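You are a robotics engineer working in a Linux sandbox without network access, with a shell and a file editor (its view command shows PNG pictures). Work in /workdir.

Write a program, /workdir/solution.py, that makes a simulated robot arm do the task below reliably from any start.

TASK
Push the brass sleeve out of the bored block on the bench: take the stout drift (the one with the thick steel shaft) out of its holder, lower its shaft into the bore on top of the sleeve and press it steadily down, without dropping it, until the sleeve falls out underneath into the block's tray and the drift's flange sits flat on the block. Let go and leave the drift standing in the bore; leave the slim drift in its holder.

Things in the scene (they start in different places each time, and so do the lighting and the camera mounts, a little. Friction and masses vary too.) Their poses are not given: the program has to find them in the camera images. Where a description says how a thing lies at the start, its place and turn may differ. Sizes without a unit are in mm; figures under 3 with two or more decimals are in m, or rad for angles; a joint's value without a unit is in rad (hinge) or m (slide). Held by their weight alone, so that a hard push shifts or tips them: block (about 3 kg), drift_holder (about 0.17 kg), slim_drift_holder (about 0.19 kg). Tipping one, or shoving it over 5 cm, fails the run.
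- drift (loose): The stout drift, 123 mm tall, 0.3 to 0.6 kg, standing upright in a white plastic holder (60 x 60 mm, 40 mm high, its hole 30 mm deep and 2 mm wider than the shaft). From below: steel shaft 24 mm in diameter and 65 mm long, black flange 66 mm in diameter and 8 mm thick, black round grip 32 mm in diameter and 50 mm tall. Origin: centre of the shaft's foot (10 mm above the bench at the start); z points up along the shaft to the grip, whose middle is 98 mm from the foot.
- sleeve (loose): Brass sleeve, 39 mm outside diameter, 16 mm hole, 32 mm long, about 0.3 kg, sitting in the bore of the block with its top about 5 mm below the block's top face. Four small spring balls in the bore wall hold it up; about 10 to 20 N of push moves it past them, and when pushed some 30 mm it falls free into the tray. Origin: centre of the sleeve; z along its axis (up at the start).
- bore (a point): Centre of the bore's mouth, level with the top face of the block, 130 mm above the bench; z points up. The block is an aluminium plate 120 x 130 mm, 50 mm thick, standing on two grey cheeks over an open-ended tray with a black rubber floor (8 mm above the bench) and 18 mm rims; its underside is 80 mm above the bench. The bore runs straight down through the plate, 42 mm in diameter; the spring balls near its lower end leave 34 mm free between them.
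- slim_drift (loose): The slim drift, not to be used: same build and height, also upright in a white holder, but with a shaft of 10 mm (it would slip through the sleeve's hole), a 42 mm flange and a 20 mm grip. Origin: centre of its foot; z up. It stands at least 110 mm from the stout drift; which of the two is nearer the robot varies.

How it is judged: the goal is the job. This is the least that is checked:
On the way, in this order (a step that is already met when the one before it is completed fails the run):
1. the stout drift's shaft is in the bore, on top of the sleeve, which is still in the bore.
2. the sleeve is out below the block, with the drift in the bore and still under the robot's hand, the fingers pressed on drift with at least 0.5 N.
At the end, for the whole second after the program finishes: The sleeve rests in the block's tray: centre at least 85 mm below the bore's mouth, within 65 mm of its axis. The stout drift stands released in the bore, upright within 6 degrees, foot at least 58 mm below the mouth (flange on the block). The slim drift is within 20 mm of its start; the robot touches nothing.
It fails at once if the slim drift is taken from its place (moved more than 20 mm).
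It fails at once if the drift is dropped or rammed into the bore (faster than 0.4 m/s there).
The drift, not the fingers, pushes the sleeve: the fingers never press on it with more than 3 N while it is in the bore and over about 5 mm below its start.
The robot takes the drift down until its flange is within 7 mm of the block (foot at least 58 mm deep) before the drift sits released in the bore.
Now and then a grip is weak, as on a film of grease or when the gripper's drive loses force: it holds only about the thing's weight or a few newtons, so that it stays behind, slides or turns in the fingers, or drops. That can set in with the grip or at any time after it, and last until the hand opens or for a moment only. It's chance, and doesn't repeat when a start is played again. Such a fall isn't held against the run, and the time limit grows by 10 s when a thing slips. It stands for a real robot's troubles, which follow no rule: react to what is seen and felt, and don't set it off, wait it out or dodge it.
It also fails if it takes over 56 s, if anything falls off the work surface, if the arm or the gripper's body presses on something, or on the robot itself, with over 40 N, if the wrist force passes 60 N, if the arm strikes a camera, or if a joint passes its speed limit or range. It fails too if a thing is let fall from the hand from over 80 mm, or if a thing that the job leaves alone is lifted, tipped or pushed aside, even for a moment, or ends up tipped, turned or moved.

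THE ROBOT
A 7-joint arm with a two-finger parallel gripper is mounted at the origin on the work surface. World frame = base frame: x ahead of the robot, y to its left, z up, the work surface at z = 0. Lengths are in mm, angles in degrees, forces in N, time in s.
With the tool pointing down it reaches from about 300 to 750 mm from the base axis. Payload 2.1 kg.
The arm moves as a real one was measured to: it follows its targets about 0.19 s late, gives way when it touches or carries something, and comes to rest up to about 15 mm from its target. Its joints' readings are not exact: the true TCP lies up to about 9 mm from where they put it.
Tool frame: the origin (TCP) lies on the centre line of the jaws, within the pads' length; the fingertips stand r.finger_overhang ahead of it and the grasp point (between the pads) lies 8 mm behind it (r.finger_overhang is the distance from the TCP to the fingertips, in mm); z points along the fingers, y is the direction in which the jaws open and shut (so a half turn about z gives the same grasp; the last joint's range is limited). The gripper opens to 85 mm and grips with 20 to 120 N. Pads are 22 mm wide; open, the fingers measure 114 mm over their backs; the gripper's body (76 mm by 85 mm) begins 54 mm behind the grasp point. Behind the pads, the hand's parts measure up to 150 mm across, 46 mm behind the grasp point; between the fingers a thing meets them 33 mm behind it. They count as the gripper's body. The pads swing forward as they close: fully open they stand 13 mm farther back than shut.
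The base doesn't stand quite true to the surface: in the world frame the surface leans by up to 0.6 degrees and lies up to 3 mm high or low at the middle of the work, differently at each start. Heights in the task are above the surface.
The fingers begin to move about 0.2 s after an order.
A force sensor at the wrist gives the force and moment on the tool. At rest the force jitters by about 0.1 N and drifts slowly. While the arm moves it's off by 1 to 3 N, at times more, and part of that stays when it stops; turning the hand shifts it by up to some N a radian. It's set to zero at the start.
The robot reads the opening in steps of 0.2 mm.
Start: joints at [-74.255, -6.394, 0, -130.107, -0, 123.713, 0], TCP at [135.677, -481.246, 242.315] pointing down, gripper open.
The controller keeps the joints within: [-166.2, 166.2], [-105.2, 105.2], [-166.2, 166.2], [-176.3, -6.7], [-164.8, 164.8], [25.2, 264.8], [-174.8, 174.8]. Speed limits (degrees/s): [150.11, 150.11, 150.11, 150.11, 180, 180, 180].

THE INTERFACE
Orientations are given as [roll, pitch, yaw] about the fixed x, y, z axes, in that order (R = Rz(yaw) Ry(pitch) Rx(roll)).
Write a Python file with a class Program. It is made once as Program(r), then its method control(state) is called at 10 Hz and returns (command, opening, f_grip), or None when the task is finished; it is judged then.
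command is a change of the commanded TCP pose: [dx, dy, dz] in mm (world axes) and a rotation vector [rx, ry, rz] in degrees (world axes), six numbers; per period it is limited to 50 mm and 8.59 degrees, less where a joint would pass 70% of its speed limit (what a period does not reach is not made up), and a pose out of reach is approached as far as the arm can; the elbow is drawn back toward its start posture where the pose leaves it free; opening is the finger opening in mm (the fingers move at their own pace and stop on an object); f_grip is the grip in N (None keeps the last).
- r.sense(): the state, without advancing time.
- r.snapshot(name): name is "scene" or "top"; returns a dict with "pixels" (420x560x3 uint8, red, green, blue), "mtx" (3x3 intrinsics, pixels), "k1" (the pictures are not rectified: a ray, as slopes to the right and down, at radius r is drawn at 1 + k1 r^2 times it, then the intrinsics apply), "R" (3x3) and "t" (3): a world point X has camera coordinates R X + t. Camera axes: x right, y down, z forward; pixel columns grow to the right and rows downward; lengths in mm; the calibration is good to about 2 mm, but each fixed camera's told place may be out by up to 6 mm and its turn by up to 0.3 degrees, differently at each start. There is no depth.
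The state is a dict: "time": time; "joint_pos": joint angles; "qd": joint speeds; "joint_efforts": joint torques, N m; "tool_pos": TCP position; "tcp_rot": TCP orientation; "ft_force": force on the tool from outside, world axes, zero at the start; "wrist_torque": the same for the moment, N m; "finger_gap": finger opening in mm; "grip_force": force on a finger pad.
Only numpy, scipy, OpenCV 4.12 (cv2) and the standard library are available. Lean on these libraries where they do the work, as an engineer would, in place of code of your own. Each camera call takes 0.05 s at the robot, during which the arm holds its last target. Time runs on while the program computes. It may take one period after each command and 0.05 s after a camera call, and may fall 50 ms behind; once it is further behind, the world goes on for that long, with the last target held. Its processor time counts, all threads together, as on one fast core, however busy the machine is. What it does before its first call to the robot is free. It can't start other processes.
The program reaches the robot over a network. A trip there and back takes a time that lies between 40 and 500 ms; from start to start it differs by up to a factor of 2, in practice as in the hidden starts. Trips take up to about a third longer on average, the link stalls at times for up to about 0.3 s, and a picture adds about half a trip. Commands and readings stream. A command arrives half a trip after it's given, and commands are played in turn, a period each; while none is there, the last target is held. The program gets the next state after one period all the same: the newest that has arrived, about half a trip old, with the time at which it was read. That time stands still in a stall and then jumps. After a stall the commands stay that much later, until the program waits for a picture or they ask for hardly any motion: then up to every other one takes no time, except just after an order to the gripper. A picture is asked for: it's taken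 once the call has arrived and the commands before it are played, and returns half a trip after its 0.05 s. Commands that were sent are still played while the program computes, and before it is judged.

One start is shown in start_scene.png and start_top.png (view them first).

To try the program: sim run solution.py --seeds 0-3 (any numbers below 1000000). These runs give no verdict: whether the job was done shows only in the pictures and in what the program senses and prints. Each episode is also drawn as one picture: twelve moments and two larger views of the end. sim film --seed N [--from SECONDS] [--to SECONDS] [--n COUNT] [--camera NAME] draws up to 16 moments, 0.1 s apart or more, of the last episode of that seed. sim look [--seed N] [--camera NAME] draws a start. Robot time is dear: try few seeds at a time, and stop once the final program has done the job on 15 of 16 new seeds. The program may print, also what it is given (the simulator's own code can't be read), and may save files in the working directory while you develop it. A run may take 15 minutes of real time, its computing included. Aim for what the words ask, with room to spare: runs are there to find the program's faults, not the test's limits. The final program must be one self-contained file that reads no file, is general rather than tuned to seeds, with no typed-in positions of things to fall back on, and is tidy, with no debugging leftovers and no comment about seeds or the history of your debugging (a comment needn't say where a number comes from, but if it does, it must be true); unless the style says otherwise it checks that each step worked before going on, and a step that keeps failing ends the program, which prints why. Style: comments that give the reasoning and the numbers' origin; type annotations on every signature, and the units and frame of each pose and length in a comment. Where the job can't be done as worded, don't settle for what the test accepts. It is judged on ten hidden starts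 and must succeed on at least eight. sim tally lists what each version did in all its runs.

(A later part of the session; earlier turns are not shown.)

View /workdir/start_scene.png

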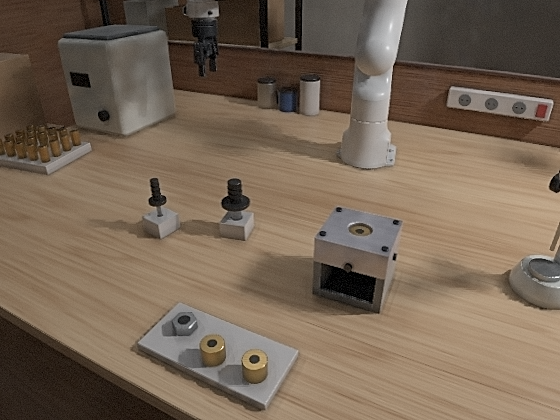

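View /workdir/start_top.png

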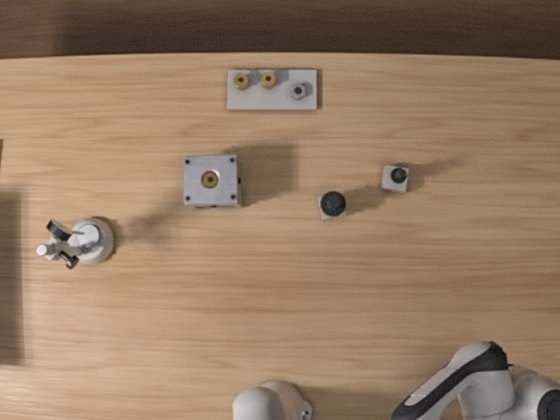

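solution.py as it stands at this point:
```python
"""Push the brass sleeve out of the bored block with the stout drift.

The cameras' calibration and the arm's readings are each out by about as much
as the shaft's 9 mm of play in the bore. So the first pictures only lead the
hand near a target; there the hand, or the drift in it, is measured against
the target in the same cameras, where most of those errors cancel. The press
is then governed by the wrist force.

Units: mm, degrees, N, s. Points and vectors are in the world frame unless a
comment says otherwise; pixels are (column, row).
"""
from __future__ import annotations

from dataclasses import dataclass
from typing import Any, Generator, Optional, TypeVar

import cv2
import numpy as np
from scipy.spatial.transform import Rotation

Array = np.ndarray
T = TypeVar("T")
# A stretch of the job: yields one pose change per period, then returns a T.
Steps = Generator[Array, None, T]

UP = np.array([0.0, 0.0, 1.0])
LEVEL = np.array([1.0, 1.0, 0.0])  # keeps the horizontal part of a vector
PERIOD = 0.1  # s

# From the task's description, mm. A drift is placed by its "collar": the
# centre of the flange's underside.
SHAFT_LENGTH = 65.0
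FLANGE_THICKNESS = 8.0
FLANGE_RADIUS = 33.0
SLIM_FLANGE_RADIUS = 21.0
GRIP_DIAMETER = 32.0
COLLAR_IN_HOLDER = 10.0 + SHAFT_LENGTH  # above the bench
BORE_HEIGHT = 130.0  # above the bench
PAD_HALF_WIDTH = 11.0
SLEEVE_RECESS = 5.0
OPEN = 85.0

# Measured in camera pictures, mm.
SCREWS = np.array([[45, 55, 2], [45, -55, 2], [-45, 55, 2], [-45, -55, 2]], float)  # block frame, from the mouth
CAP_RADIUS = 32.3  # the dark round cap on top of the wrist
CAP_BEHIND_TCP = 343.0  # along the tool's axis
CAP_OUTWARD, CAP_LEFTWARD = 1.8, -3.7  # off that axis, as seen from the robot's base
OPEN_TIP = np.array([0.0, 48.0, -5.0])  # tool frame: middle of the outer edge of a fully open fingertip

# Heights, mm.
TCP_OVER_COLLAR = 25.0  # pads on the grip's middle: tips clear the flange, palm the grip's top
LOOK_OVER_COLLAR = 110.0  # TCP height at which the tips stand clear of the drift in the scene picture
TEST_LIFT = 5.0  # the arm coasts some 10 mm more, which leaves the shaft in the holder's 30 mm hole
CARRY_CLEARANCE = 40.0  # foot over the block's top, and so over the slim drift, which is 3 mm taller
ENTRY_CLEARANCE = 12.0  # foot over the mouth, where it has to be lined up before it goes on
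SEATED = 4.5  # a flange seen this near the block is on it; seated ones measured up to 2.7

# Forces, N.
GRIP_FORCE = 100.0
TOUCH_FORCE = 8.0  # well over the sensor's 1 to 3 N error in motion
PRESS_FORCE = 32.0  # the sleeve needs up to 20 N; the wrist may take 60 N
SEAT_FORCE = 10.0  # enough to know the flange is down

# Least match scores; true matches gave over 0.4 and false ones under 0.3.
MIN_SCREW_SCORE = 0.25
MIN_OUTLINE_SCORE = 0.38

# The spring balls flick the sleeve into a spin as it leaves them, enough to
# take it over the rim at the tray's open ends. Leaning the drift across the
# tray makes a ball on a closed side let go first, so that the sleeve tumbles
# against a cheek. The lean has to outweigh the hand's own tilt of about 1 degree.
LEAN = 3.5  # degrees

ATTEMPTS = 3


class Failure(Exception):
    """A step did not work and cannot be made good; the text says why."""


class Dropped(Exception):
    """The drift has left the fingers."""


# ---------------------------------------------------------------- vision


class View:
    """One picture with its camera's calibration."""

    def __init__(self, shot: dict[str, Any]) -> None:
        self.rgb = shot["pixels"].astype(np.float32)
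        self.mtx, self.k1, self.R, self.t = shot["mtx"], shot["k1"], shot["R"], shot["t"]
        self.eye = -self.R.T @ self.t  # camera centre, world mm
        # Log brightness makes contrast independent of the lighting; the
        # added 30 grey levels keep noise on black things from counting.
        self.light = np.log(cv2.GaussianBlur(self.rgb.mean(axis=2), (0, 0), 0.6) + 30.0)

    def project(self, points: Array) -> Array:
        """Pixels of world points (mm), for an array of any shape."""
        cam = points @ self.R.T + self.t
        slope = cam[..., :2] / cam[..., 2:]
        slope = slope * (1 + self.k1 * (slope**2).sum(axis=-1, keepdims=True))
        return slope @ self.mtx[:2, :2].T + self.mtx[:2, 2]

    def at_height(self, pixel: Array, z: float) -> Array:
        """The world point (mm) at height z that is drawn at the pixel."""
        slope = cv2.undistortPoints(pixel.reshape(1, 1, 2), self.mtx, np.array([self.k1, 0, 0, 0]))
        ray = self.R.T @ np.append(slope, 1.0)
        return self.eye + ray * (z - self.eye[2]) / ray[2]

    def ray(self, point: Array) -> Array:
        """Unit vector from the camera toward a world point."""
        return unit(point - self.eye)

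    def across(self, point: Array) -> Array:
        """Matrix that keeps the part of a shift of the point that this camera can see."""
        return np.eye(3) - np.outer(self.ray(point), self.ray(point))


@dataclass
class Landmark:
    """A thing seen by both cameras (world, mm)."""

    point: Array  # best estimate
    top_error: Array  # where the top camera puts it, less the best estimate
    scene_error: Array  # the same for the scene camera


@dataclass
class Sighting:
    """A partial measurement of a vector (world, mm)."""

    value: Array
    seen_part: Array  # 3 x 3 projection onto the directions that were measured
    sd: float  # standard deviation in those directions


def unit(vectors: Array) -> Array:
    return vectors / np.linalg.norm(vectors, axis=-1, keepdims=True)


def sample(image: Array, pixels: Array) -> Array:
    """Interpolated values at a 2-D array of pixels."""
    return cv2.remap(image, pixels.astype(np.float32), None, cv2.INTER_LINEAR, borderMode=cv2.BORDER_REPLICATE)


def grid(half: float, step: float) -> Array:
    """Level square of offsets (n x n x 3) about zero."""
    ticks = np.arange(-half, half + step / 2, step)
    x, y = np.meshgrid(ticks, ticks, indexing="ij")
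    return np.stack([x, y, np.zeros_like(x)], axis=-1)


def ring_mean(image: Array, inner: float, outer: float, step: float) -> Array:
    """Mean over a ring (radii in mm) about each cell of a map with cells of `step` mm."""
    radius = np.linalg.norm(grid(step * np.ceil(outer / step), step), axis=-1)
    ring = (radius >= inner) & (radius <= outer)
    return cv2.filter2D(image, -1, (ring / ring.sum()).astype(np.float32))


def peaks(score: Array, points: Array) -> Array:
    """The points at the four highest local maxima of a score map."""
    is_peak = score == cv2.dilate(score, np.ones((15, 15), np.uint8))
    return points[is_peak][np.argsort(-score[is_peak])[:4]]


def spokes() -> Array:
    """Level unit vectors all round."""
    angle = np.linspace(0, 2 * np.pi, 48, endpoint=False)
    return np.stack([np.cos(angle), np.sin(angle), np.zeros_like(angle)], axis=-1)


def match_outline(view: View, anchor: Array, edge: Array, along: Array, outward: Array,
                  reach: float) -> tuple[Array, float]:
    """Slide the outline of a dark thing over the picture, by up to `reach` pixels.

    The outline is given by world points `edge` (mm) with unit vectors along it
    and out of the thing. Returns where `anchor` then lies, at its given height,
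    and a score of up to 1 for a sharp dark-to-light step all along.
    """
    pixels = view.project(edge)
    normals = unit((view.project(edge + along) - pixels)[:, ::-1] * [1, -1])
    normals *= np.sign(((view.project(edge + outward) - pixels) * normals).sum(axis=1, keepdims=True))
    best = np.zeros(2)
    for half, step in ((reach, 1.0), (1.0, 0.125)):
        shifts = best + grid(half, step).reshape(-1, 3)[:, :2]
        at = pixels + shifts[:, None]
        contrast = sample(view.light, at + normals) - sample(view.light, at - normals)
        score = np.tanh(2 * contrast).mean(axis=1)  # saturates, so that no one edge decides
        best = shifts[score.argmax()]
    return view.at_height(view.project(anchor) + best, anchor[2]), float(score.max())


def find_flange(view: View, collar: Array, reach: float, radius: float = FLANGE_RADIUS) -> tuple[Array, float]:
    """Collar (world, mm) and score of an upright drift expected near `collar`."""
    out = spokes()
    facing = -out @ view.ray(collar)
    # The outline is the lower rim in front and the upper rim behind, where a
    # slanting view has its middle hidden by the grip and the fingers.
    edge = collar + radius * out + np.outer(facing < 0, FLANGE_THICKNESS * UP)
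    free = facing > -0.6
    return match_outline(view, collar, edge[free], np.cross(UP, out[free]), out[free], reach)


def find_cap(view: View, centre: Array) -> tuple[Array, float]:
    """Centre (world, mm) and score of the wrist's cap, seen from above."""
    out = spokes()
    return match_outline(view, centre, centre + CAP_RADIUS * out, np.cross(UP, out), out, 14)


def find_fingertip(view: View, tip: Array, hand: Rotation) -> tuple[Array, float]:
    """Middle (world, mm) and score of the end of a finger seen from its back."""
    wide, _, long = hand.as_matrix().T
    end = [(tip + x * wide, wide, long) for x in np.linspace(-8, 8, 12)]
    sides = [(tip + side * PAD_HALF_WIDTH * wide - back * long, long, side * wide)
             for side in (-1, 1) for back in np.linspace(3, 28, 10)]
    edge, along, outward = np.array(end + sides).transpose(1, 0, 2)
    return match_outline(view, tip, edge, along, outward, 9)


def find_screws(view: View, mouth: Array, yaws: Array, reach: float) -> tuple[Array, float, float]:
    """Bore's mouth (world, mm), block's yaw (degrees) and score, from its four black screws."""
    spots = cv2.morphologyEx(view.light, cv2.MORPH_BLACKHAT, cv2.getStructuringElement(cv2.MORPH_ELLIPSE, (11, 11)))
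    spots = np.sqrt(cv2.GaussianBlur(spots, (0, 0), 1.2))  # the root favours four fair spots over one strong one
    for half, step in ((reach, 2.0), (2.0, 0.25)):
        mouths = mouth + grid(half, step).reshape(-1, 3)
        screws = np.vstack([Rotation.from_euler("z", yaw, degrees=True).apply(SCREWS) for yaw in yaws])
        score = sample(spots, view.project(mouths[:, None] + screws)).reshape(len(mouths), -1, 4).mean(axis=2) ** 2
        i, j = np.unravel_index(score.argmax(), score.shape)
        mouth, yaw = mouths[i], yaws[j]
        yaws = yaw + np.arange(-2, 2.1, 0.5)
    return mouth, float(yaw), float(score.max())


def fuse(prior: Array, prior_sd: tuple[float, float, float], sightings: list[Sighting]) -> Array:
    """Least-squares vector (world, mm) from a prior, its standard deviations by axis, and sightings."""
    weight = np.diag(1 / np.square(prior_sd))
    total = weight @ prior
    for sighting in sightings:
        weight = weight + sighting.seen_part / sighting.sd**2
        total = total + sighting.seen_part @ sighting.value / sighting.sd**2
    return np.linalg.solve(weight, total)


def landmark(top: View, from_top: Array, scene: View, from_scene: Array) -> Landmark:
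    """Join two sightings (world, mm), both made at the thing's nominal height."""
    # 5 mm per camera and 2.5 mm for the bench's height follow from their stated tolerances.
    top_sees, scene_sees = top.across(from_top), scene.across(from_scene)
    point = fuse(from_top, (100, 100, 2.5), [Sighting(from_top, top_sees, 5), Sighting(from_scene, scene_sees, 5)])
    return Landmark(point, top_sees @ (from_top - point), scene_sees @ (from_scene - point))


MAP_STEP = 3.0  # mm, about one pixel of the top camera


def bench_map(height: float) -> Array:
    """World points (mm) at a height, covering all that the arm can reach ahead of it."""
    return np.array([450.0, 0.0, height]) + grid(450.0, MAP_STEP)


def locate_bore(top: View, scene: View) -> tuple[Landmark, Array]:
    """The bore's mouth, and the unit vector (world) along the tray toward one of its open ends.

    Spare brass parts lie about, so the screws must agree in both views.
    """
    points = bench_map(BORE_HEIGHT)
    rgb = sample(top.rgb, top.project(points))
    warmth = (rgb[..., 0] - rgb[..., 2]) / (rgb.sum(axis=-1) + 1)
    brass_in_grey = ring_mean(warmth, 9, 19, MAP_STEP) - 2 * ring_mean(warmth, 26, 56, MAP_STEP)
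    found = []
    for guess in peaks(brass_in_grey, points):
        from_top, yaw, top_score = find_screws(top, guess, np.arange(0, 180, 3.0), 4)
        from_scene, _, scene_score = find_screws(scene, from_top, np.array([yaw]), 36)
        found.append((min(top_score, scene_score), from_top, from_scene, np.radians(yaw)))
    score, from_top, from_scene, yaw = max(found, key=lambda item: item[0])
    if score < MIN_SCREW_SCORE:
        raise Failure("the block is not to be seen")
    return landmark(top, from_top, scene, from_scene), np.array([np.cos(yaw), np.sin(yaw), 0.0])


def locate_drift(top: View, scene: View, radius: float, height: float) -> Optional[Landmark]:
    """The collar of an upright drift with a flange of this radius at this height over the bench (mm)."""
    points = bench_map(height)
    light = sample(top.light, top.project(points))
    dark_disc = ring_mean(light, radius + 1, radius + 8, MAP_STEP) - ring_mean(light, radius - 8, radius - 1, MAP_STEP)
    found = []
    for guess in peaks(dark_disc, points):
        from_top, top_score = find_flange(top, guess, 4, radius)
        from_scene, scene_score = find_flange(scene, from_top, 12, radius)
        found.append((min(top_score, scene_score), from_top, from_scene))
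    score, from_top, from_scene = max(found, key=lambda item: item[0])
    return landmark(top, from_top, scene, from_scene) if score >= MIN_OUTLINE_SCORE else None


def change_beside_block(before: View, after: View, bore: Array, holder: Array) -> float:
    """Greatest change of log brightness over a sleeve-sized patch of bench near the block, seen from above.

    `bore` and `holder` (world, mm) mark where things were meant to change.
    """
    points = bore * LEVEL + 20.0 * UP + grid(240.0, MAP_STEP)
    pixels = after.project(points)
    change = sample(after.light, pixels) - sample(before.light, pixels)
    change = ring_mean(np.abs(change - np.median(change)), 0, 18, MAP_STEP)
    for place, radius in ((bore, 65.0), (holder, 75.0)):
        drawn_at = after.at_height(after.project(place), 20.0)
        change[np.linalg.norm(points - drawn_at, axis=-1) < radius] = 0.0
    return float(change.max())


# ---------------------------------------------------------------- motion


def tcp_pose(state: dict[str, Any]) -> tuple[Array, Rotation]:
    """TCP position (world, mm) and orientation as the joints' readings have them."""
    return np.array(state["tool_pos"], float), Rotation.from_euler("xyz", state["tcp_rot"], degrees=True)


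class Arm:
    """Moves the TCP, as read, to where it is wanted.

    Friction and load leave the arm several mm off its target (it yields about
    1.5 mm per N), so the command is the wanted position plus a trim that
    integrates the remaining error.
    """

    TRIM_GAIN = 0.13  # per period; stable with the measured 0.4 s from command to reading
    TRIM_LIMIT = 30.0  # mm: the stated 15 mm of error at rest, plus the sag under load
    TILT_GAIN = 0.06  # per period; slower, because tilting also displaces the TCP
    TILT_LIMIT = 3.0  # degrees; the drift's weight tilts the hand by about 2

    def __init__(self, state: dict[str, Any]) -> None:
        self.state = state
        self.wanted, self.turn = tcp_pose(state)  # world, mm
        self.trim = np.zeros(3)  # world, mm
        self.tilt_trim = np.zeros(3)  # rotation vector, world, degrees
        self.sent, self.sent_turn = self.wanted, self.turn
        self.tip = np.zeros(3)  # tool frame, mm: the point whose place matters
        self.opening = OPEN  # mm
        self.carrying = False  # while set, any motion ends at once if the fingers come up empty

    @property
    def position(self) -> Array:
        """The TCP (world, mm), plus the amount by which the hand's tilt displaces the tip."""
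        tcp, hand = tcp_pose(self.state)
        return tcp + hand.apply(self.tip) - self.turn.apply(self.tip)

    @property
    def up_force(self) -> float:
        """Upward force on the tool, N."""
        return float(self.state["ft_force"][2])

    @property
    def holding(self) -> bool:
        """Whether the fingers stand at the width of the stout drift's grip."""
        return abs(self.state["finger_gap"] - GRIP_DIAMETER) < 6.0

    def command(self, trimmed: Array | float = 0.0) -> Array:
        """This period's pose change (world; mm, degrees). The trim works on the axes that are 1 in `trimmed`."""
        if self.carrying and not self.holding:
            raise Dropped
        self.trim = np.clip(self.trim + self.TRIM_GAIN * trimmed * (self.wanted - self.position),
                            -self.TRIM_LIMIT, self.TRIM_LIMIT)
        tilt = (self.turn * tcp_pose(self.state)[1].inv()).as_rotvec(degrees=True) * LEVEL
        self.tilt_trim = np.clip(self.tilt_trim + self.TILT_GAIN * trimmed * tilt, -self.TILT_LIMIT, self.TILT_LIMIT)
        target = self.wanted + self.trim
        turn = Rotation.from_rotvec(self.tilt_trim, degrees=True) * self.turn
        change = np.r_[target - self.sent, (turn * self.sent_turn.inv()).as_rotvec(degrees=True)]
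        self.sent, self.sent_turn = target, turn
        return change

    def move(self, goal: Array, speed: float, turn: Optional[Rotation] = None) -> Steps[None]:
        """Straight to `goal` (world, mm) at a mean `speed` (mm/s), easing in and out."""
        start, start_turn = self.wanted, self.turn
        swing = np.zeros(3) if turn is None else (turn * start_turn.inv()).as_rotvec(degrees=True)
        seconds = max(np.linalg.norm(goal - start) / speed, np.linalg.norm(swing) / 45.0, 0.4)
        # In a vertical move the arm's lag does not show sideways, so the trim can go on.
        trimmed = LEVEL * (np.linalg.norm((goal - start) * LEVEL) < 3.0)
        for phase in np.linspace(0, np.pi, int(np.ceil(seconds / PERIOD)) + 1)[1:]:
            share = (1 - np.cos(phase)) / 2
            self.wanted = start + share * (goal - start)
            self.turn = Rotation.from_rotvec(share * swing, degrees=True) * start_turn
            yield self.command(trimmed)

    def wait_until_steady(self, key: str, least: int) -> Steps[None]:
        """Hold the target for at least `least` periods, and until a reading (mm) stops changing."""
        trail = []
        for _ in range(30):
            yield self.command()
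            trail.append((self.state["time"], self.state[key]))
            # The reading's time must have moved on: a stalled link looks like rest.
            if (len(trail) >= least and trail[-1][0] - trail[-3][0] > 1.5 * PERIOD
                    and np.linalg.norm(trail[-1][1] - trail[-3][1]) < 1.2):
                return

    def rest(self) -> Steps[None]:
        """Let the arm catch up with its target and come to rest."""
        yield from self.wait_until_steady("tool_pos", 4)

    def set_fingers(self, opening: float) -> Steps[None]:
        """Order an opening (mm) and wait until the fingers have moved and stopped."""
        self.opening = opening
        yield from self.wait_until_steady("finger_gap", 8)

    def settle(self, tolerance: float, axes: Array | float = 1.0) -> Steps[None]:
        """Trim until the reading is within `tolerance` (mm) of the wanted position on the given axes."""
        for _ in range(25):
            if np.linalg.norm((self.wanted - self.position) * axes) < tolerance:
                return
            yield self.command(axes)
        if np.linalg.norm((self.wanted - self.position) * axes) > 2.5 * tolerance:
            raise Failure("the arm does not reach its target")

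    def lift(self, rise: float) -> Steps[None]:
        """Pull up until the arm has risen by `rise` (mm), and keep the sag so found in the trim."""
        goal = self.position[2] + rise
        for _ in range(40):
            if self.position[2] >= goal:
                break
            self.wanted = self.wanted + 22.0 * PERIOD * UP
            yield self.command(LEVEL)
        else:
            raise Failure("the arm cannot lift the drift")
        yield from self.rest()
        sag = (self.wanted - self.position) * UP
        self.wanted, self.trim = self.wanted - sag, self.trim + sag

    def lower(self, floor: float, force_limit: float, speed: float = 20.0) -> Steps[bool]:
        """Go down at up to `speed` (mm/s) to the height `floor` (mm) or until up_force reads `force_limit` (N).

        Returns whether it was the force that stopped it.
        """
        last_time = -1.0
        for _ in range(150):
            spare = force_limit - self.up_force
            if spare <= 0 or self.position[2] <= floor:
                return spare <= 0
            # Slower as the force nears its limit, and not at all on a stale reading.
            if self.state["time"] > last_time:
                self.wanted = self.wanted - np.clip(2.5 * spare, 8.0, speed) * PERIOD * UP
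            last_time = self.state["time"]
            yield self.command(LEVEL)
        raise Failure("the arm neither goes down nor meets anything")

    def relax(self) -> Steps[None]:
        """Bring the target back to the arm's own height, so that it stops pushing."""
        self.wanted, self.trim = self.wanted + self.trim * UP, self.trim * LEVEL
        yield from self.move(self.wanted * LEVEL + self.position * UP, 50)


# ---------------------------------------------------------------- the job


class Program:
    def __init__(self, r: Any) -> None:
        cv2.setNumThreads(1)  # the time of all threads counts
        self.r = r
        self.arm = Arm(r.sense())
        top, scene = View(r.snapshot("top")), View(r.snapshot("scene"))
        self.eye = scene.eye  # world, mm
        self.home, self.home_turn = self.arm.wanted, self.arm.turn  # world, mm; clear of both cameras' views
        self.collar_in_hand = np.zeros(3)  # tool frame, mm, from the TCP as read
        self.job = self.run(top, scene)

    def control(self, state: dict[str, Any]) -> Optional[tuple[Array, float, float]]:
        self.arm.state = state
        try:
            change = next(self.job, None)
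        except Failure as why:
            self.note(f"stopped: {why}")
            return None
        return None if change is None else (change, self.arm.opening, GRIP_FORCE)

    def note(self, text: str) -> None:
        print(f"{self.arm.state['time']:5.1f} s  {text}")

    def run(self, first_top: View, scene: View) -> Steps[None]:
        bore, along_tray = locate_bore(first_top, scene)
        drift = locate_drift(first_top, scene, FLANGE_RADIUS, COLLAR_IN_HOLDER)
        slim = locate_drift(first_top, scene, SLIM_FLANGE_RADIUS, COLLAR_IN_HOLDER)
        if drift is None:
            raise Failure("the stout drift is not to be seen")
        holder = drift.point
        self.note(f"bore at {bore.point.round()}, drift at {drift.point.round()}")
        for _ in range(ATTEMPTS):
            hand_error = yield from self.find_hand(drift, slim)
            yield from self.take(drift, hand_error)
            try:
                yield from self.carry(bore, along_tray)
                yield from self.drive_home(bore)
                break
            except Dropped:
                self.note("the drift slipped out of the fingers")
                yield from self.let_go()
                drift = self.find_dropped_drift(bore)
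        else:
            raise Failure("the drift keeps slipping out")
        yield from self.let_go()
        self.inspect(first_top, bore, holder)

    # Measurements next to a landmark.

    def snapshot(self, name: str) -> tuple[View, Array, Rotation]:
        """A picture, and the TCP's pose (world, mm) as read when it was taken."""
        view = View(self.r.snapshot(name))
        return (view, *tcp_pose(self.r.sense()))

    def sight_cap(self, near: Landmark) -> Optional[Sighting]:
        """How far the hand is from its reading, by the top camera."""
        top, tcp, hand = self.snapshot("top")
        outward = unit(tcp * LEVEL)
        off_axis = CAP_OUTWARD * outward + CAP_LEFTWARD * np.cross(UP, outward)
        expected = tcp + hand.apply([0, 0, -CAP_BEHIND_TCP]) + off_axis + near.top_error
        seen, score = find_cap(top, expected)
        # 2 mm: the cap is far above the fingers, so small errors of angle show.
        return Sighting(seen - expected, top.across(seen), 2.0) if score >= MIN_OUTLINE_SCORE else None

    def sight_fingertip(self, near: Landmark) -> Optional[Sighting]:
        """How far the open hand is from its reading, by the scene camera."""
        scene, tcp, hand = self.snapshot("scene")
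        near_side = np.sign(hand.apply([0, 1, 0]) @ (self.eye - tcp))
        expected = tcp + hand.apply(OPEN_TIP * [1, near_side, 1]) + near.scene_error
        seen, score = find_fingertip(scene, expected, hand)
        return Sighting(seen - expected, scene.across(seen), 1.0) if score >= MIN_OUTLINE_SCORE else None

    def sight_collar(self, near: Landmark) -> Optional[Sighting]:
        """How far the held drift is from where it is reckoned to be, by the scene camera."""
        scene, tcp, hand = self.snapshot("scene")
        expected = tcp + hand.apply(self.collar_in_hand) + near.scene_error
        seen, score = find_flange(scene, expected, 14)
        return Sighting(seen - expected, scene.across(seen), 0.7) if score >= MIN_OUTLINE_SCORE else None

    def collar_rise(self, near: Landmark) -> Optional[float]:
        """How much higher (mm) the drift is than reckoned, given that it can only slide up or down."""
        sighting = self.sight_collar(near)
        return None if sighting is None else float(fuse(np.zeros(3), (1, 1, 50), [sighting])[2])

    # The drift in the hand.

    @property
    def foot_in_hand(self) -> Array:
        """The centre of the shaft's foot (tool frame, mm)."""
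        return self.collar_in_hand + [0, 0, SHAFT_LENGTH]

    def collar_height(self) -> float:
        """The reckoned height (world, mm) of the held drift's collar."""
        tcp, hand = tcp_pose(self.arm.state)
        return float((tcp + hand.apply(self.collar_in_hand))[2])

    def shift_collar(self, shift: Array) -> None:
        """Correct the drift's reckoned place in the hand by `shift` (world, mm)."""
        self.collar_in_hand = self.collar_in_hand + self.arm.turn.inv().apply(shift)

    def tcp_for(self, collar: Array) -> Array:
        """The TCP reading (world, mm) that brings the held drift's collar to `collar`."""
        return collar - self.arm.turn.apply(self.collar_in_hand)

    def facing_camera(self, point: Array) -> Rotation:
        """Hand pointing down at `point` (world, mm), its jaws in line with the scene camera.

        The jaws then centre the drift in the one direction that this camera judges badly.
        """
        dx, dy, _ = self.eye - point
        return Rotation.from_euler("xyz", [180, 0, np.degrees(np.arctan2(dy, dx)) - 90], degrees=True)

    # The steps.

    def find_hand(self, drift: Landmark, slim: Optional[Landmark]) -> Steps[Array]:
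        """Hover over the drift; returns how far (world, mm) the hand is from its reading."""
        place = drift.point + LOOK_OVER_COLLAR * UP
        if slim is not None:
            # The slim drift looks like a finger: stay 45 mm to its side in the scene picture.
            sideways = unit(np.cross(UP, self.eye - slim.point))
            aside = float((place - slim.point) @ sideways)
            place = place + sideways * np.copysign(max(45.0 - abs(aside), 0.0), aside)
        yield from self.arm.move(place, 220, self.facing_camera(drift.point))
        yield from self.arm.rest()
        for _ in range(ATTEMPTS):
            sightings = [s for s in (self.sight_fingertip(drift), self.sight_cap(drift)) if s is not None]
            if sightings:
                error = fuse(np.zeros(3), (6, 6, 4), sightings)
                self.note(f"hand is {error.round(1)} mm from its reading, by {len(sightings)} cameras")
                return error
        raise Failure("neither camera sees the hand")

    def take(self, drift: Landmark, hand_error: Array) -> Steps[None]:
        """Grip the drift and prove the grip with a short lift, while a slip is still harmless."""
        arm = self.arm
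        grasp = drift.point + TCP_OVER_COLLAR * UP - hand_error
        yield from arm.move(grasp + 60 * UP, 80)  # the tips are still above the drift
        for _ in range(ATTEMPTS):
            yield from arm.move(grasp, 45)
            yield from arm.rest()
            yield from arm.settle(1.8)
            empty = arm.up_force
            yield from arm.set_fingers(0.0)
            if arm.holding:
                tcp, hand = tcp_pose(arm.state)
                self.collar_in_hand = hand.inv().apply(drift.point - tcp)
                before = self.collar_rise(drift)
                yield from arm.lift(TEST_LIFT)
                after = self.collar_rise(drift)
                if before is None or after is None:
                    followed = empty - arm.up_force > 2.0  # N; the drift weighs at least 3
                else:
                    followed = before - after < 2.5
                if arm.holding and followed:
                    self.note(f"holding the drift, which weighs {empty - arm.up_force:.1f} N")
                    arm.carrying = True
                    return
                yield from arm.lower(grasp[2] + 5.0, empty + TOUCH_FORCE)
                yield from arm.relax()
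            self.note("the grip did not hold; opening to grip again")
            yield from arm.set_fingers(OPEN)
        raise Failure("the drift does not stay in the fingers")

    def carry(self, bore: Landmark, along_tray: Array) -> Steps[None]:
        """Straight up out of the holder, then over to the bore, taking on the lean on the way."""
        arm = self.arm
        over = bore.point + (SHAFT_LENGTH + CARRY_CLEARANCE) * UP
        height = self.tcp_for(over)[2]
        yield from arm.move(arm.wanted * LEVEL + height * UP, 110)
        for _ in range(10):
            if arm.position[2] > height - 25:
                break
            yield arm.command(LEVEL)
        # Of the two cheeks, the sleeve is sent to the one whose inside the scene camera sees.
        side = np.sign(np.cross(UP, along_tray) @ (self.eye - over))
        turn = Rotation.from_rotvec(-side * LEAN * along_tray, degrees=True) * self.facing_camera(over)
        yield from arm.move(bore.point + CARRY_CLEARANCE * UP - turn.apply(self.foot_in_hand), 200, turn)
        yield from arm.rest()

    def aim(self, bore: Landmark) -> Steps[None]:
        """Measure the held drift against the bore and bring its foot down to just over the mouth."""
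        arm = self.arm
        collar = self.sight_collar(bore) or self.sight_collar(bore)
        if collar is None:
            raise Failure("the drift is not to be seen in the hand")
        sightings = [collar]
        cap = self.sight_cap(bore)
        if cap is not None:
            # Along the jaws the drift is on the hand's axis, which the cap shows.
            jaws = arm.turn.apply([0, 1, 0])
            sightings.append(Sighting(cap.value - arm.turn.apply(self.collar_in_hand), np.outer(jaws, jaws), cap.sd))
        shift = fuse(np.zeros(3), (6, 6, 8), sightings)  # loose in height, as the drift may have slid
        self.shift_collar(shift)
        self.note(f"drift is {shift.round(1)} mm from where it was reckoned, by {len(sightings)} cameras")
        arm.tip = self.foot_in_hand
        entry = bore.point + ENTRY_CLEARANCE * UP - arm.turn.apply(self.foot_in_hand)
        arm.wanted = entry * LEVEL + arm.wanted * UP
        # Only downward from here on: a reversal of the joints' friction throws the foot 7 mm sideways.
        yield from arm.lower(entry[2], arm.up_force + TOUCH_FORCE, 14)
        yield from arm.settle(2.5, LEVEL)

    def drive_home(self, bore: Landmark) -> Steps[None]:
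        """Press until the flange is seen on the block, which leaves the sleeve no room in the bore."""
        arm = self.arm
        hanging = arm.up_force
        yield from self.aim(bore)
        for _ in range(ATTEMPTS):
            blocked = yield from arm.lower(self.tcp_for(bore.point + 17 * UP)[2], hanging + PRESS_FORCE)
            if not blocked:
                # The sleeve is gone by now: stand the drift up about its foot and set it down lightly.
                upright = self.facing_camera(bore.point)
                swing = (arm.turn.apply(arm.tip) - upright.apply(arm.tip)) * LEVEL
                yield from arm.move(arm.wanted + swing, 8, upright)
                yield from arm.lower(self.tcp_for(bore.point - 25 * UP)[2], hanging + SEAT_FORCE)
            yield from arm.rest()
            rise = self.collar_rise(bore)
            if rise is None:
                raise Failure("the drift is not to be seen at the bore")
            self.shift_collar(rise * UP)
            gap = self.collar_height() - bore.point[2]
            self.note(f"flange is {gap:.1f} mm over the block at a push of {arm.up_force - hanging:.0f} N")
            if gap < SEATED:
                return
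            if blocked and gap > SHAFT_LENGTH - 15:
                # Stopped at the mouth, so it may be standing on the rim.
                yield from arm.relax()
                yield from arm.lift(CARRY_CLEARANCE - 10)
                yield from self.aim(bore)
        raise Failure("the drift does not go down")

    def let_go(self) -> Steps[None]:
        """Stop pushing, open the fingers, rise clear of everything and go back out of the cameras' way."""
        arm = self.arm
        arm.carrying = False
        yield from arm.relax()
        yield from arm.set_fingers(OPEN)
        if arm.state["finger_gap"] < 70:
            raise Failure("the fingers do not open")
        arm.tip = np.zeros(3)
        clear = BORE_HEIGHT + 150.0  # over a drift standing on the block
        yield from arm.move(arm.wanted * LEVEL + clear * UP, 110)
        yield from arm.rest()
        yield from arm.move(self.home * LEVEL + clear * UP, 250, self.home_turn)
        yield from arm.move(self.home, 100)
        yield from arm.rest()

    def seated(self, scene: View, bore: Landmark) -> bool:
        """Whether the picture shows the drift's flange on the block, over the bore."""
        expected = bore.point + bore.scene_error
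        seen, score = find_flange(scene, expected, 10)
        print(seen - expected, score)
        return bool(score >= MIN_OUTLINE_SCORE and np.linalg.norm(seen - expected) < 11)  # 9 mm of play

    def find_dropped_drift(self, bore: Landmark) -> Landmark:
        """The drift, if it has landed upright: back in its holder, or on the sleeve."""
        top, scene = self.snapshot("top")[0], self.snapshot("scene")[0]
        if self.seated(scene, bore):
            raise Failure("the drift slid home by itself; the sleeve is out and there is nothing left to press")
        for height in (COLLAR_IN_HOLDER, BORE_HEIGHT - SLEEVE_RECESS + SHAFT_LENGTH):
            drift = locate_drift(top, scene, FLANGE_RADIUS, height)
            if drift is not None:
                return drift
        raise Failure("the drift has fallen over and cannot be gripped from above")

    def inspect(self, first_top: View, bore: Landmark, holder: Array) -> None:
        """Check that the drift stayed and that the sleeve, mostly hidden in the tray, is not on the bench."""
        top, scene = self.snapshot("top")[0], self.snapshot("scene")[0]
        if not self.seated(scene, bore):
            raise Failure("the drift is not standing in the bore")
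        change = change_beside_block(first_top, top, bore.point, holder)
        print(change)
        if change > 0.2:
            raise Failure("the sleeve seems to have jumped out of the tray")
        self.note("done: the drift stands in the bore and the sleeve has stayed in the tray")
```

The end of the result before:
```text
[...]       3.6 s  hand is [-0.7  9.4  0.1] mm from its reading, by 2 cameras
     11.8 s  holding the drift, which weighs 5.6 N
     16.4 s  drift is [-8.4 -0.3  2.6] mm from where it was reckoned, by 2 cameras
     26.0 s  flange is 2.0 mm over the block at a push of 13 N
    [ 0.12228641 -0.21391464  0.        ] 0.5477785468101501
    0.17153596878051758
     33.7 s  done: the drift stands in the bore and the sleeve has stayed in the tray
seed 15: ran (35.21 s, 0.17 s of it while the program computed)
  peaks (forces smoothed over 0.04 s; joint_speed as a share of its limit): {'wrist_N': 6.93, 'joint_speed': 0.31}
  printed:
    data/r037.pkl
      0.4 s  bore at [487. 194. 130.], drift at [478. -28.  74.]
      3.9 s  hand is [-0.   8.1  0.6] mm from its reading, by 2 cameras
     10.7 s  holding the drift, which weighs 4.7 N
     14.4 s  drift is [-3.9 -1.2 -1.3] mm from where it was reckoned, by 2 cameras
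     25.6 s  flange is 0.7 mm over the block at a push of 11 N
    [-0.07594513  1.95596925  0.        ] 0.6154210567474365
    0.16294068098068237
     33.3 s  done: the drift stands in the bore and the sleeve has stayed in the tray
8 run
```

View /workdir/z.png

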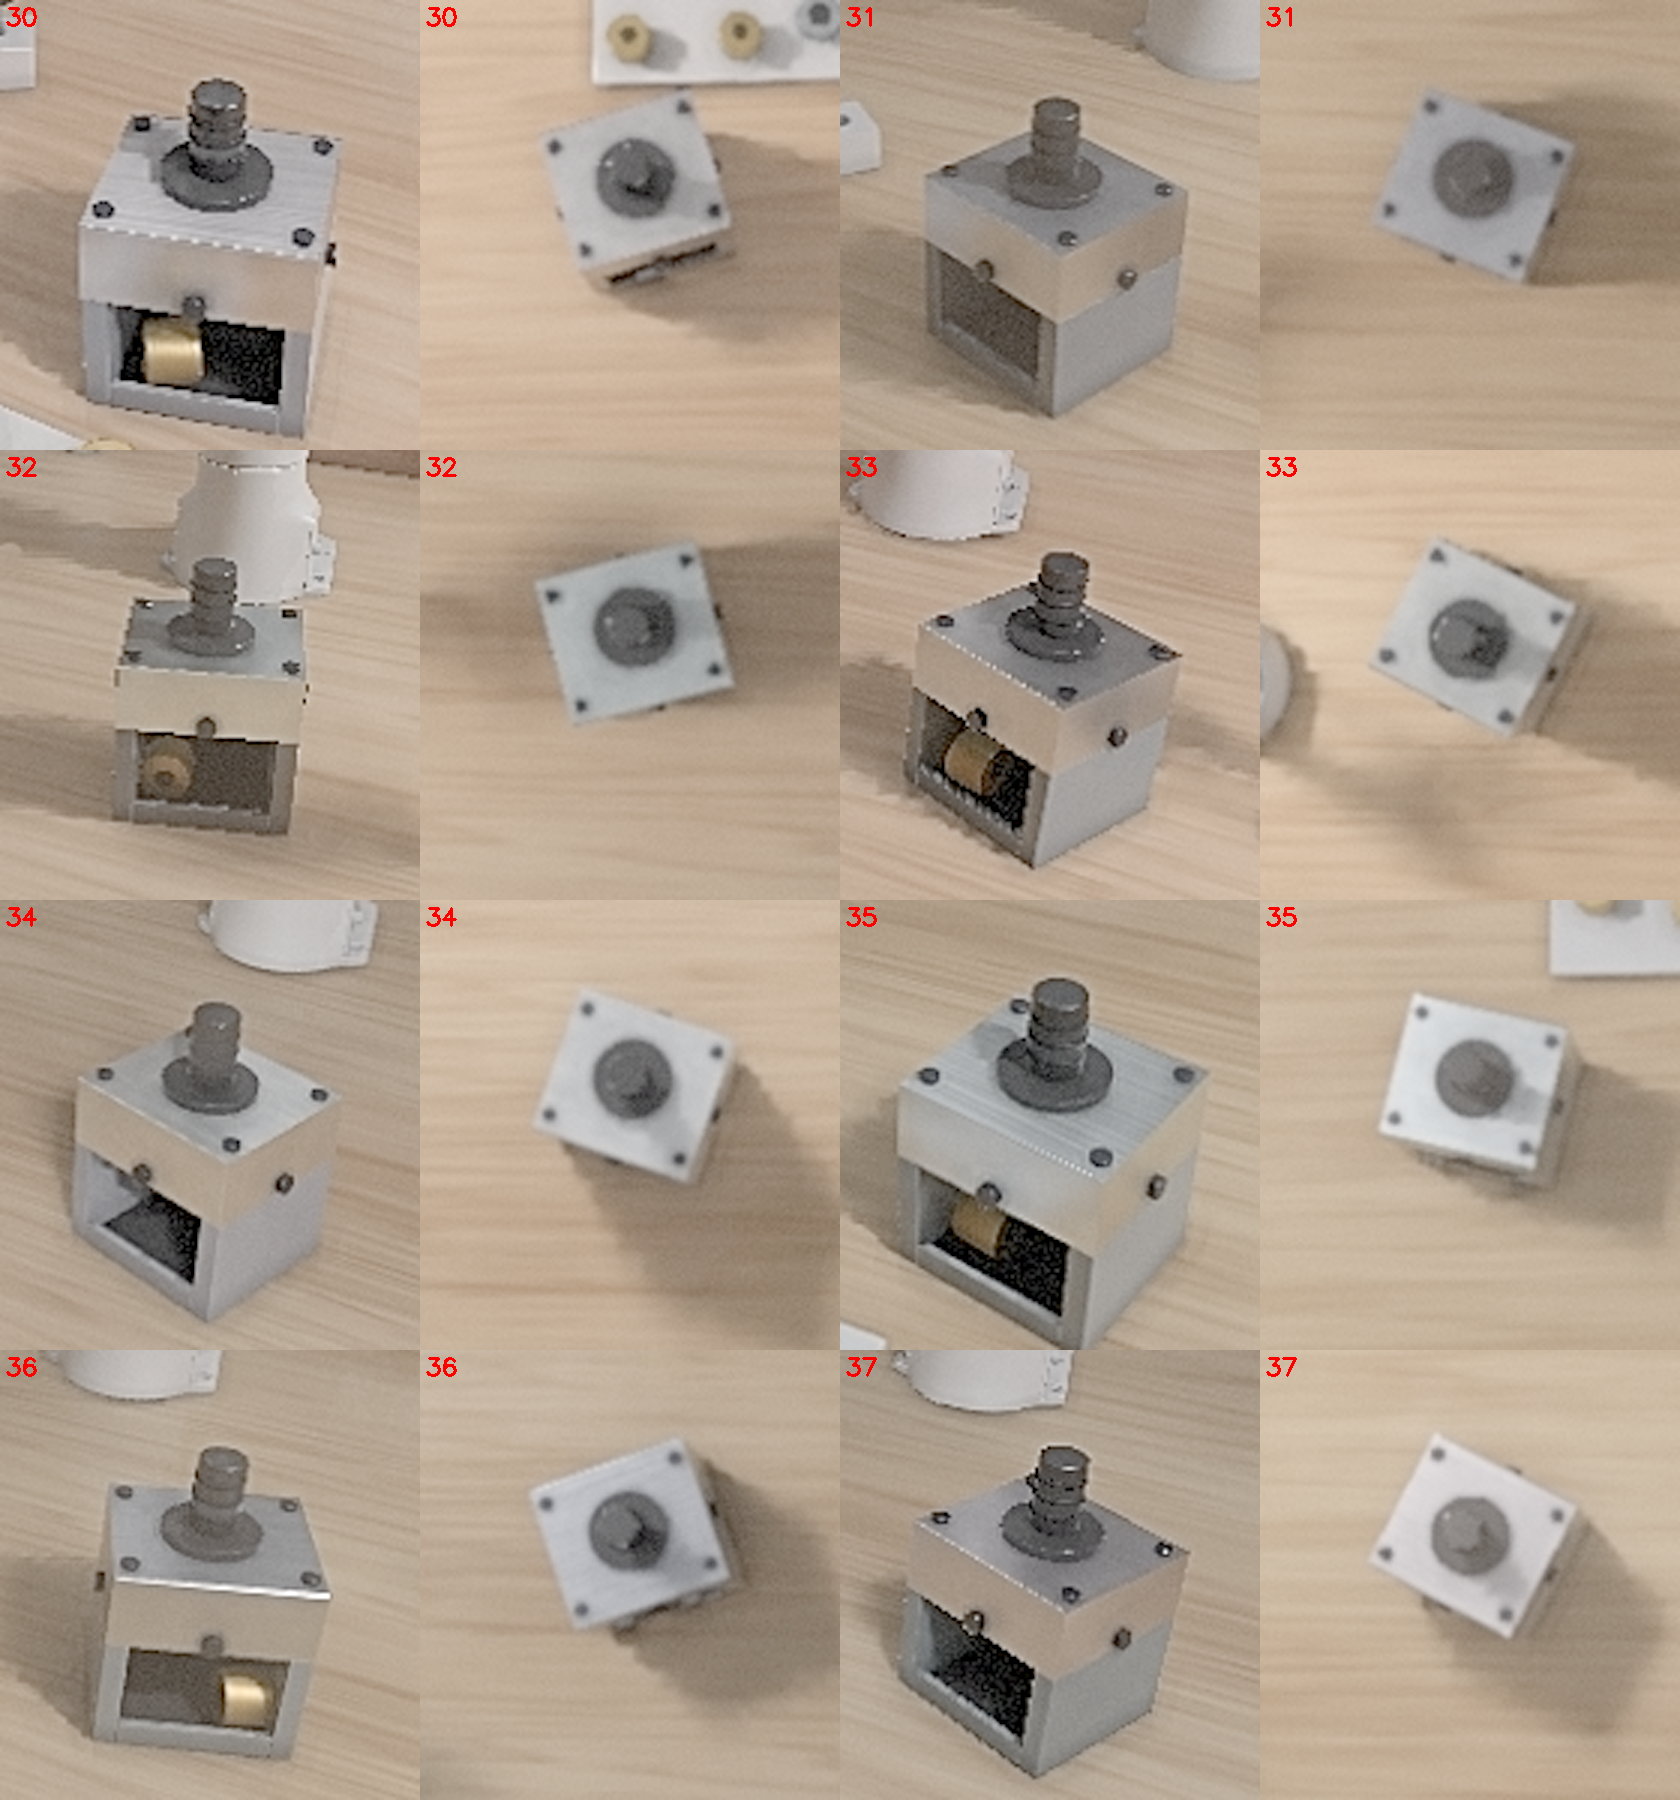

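```bash
cd /workdir; cat > diff.py <<'E'
import pickle,sys,cv2,numpy as np
from solution import *
ims=[]
for n in map(int,sys.argv[1:]):
    log,sh=pickle.load(open('data/r%03d.pkl'%n,'rb')); a,c=View(sh[0][1]),View(sh[-2][1]); b,_=locate_bore(a,View(sh[1][1]))
    px=a.project(b.point*LEVEL+20*UP+grid(240,1.2))
    d=np.clip(128+300*(sample(c.light,px)-sample(a.light,px)),0,255)
    ims.append(np.hstack([sample(a.rgb,px)[...,::-1],sample(c.rgb,px)[...,::-1],np.dstack([d]*3)]).astype('u1'))
cv2.imwrite('z.png',np.vstack(ims))
E
python3 diff.py 31 34 36 37
```

View /workdir/z.png

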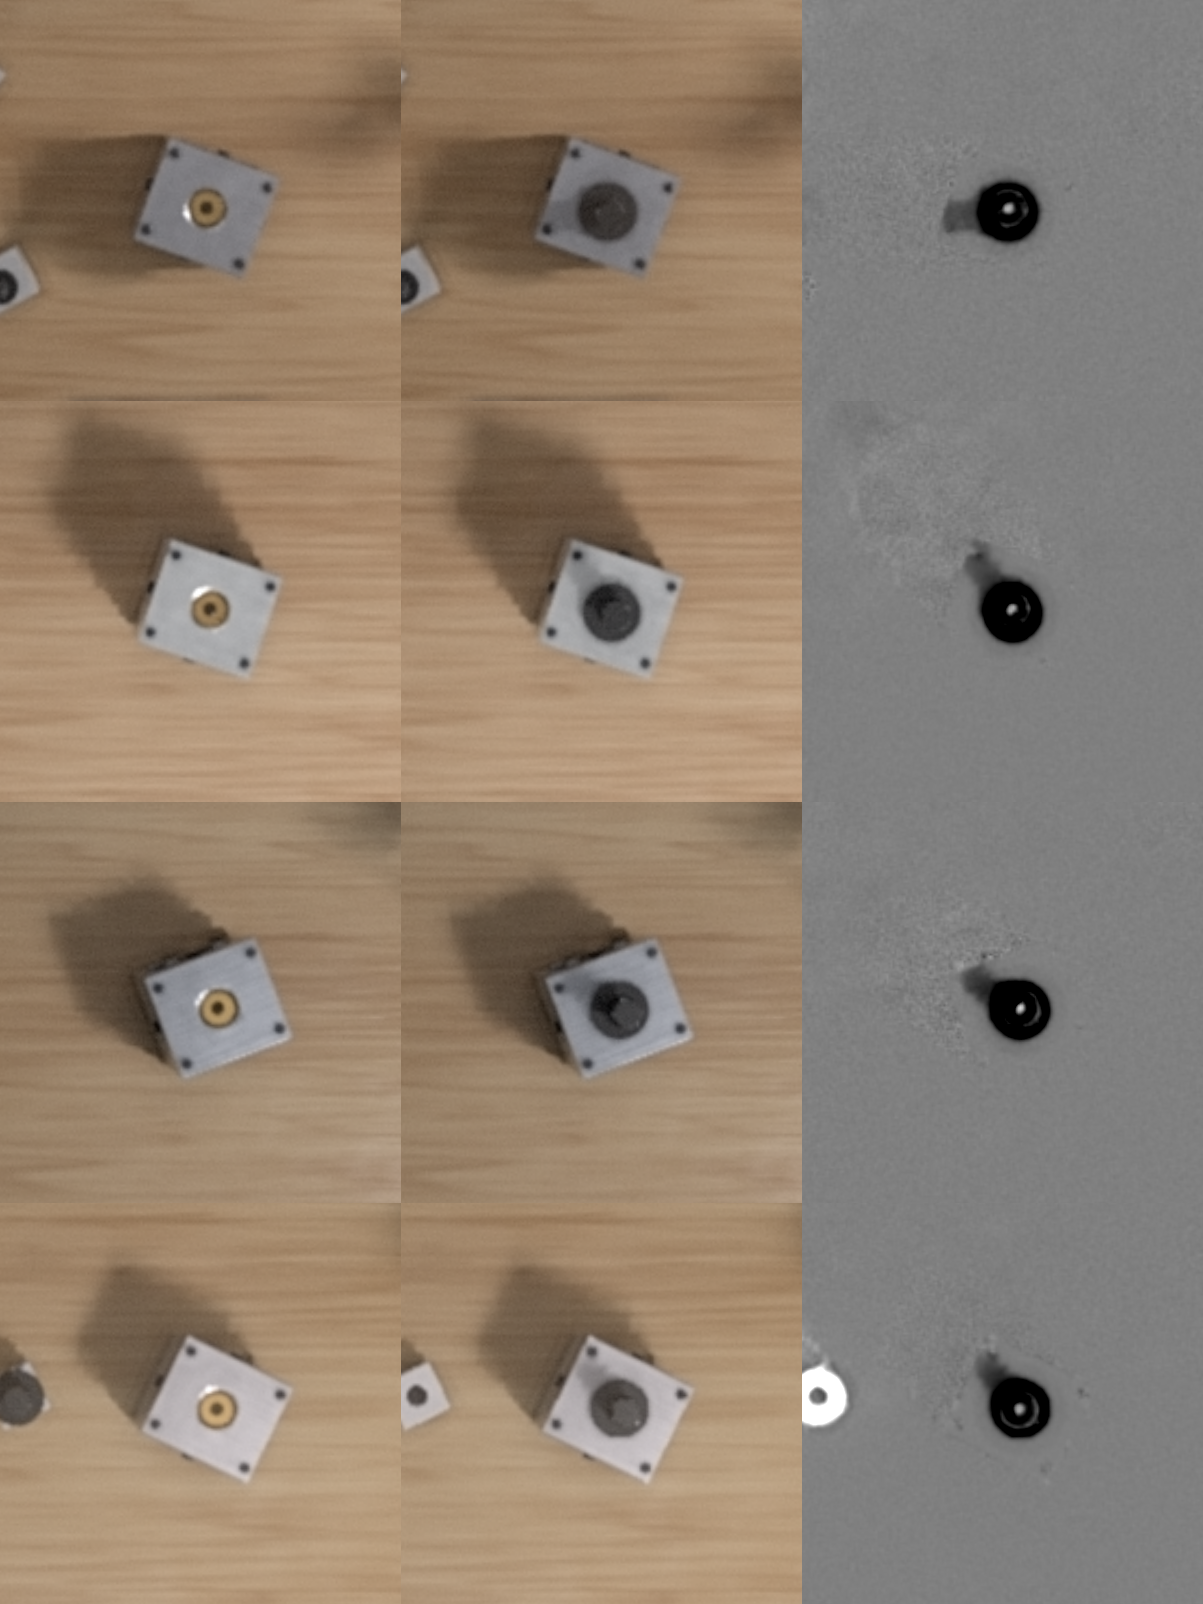

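```bash
cd /workdir; cat > edit.py <<'E'
s=open('solution.py').read()
def rep(a,b):
    global s
    assert s.count(a)==1,a
    s=s.replace(a,b)
def between(a,b,new):
    global s
    i=s.index(a); j=s.index(b,i) if b else len(s)
    s=s[:i]+new+s[j:]
rep('''        self.rgb = shot["pixels"].astype(np.float32)
''','''        rgb = shot["pixels"].astype(np.float32)
''')
rep('''self.rgb.mean(axis=2), (0, 0), 0.6) + 30.0)
''','''rgb.mean(axis=2), (0, 0), 0.6) + 30.0)
        # Red over blue: high on brass, middling on the wood, near zero on grey and black.
        self.warmth = (rgb[..., 0] - rgb[..., 2]) / (rgb.sum(axis=2) + 1)
''')
rep('''    rgb = sample(top.rgb, top.project(points))
    warmth = (rgb[..., 0] - rgb[..., 2]) / (rgb.sum(axis=-1) + 1)
''','''    warmth = sample(top.warmth, top.project(points))
''')
between("def change_beside_block","\n\n# ---------------------------------------------------------------- motion",'''def new_brass(before: View, after: View, bore: Array, holder: Array) -> float:
    """Greatest gain in warmth over a sleeve-sized patch of bench near the bore (world, mm).

    Round the `holder` (world, mm), lifting the drift has bared some wood, so that is left out.
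    """
    points = bore * LEVEL + 20.0 * UP + grid(240.0, MAP_STEP)
    pixels = after.project(points)
    gain = ring_mean(sample(after.warmth, pixels) - sample(before.warmth, pixels), 0, 18, MAP_STEP)
    return float(gain[np.linalg.norm((points - holder) * LEVEL, axis=-1) > 90.0].max())
''')
rep('''        change = change_beside_block(first_top, top, bore.point, holder)
        print(change)
        if change > 0.2:
''','''        if new_brass(first_top, top, bore.point, holder) > 0.04:
''')
rep("        print(seen - expected, score)\n","")
open('solution.py','w').write(s)
E
python3 edit.py; cat > t7.py <<'E'
import pickle,copy
from solution import *
for n in range(30,38):
    log,sh=pickle.load(open('data/r%03d.pkl'%n,'rb')); a,sc,c=View(sh[0][1]),View(sh[1][1]),View(sh[-2][1]); b,_=locate_bore(a,sc); d=locate_drift(a,sc,33.,75.)
    # paste the picture of the sleeve onto the bench
    s=copy.deepcopy(sh[-2][1]); u,v=a.project(b.point+b.top_error).round().astype(int); U,V=a.project(b.point*LEVEL+[-130,0,20]).round().astype(int)
    y,x=np.mgrid[-8:9,-8:9]; m=np.hypot(x,y)<7.6; s['pixels'][V+y[m],U+x[m]]=sh[0][1]['pixels'][v+y[m],u+x[m]]
    print(n,'%.3f pasted %.3f'%(new_brass(a,c,b.point,d.point),new_brass(a,View(s),b.point,d.point)))
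log,sh=pickle.load(open('data/r029.pkl','rb')); a,sc=View(sh[0][1]),View(sh[1][1]); b,_=locate_bore(a,sc); e=View(sh[-1][1])
print('real escape, scene view',cv2.blur(e.warmth-sc.warmth,(15,15))[280:305,335:360].max())
E
python3 t7.py
cat > inj.py <<'E'

_Q=Program
class Program(_Q):
    """Fault injection, chosen by MODE."""
    def __init__(s,r):
        super().__init__(r); s.spent=False; s.n=0; s.stage=''
    def drive_home(s,bore):
        s.stage='press'; s.b=bore; yield from super().drive_home(bore)
    def aim(s,bore):
        yield from super().aim(bore)
        if MODE=='rim' and not s.spent:
            s.spent=True; s.arm.wanted=s.arm.wanted+[0,17,0]; yield from s.arm.rest(); yield from s.arm.settle(2.5,LEVEL)
    def control(s,st):
        o=super().control(st)
        if o is None or s.spent: return o
        c,op,f=o; on=False
        if MODE=='stay': on=op==0
        if MODE=='lift': on=op==0 and s.arm.carrying
        if MODE=='press': on=op==0 and s.stage=='press' and (s.n or st['ft_force'][2]>-1)
        if on:
            s.n+=1; op=33.5
            if MODE=='lift' and s.n>6: op=0
        elif s.n: s.spent=True
        return c,op,f
E
i=20; for m in stay press rim lift; do (cat solution.py tail.py; echo "MODE='$m'"; cat inj.py) > dev_$m.py; echo == $m; sim run dev_$m.py --seeds $i; i=$((i+1)); done
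```

```text
30 0.011 pasted 0.036
31 0.026 pasted 0.031
32 0.006 pasted 0.040
33 0.007 pasted 0.023
34 0.005 pasted 0.016
35 0.014 pasted 0.030
36 0.003 pasted 0.051
37 0.014 pasted 0.018
real escape, scene view 0.15560089
== stay
seed 20: ran (41.57 s, 0.19 s of it while the program computed)
  peaks (forces smoothed over 0.04 s; joint_speed as a share of its limit): {'wrist_N': 9.11, 'joint_speed': 0.28}
  printed:
    data/r038.pkl
      0.3 s  bore at [575.  82. 130.], drift at [ 596. -351.   76.]
      3.7 s  hand is [-0.2  1.5 -1.2] mm from its reading, by 2 cameras
     12.8 s  the grip did not hold; opening to grip again
     18.6 s  holding the drift, which weighs 4.0 N
     22.9 s  drift is [-3.8  2.9  3.8] mm from where it was reckoned, by 2 cameras
     32.4 s  flange is 2.2 mm over the block at a push of 12 N
     39.8 s  done: the drift stands in the bore and the sleeve has stayed in the tray
seed 20 drawn, picture: /workdir/pics/film_39_20.png
1 run
== press
seed 21: ran (36.18 s, 0.07 s of it while the program computed)
  peaks (forces smoothed over 0.04 s; joint_speed as a share of its limit): {'wrist_N': 7.27, 'joint_speed': 0.28}
  printed:
    data/r039.pkl
      0.3 s  bore at [650. 147. 131.], drift at [ 538. -130.   76.]
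      3.7 s  hand is [ 1.4  8.1 -1.3] mm from its reading, by 2 cameras
     12.2 s  holding the drift, which weighs 4.6 N
     16.3 s  drift is [-5.3  1.8  1.3] mm from where it was reckoned, by 2 cameras
     26.8 s  flange is -0.7 mm over the block at a push of 11 N
     34.4 s  done: the drift stands in the bore and the sleeve has stayed in the tray
seed 21 drawn, picture: /workdir/pics/film_40_21.png
1 run
== rim
seed 22: ran (49.15 s, 0.25 s of it while the program computed)
  peaks (forces smoothed over 0.04 s; joint_speed as a share of its limit): {'wrist_N': 29.34, 'joint_speed': 0.27}
  printed:
    data/r040.pkl
      0.4 s  bore at [530. 123. 130.], drift at [ 470. -109.   75.]
      3.6 s  hand is [-4.1  6.1 -0.6] mm from its reading, by 2 cameras
     12.2 s  holding the drift, which weighs 4.6 N
     15.9 s  drift is [-3.6  0.   1.3] mm from where it was reckoned, by 2 cameras
     26.3 s  flange is 66.4 mm over the block at a push of 33 N
     30.5 s  drift is [-0.8  0.6 -1.7] mm from where it was reckoned, by 2 cameras
     39.6 s  flange is 0.1 mm over the block at a push of 11 N
     47.1 s  done: the drift stands in the bore and the sleeve has stayed in the tray
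seed 22 drawn, picture: /workdir/pics/film_41_22.png
1 run
== lift
seed 23: ran (52.88 s, 0.42 s of it while the program computed)
  peaks (forces smoothed over 0.04 s; joint_speed as a share of its limit): {'wrist_N': 8.34, 'joint_speed': 0.29}
  printed:
    data/r041.pkl
      0.4 s  bore at [445. 214. 130.], drift at [ 487. -325.   75.]
      3.4 s  hand is [-2.7  3.7 -2.5] mm from its reading, by 2 cameras
     11.2 s  holding the drift, which weighs 4.0 N
     12.5 s  the drift slipped out of the fingers
     22.4 s  hand is [-2.8  3.8 -2.2] mm from its reading, by 2 cameras
     28.4 s  holding the drift, which weighs 3.7 N
     33.4 s  drift is [-5.5  0.5  2.2] mm from where it was reckoned, by 2 cameras
     43.2 s  flange is 0.2 mm over the block at a push of 12 N
     50.8 s  done: the drift stands in the bore and the sleeve has stayed in the tray
seed 23 drawn, picture: /workdir/pics/film_42_23.png
1 run
```

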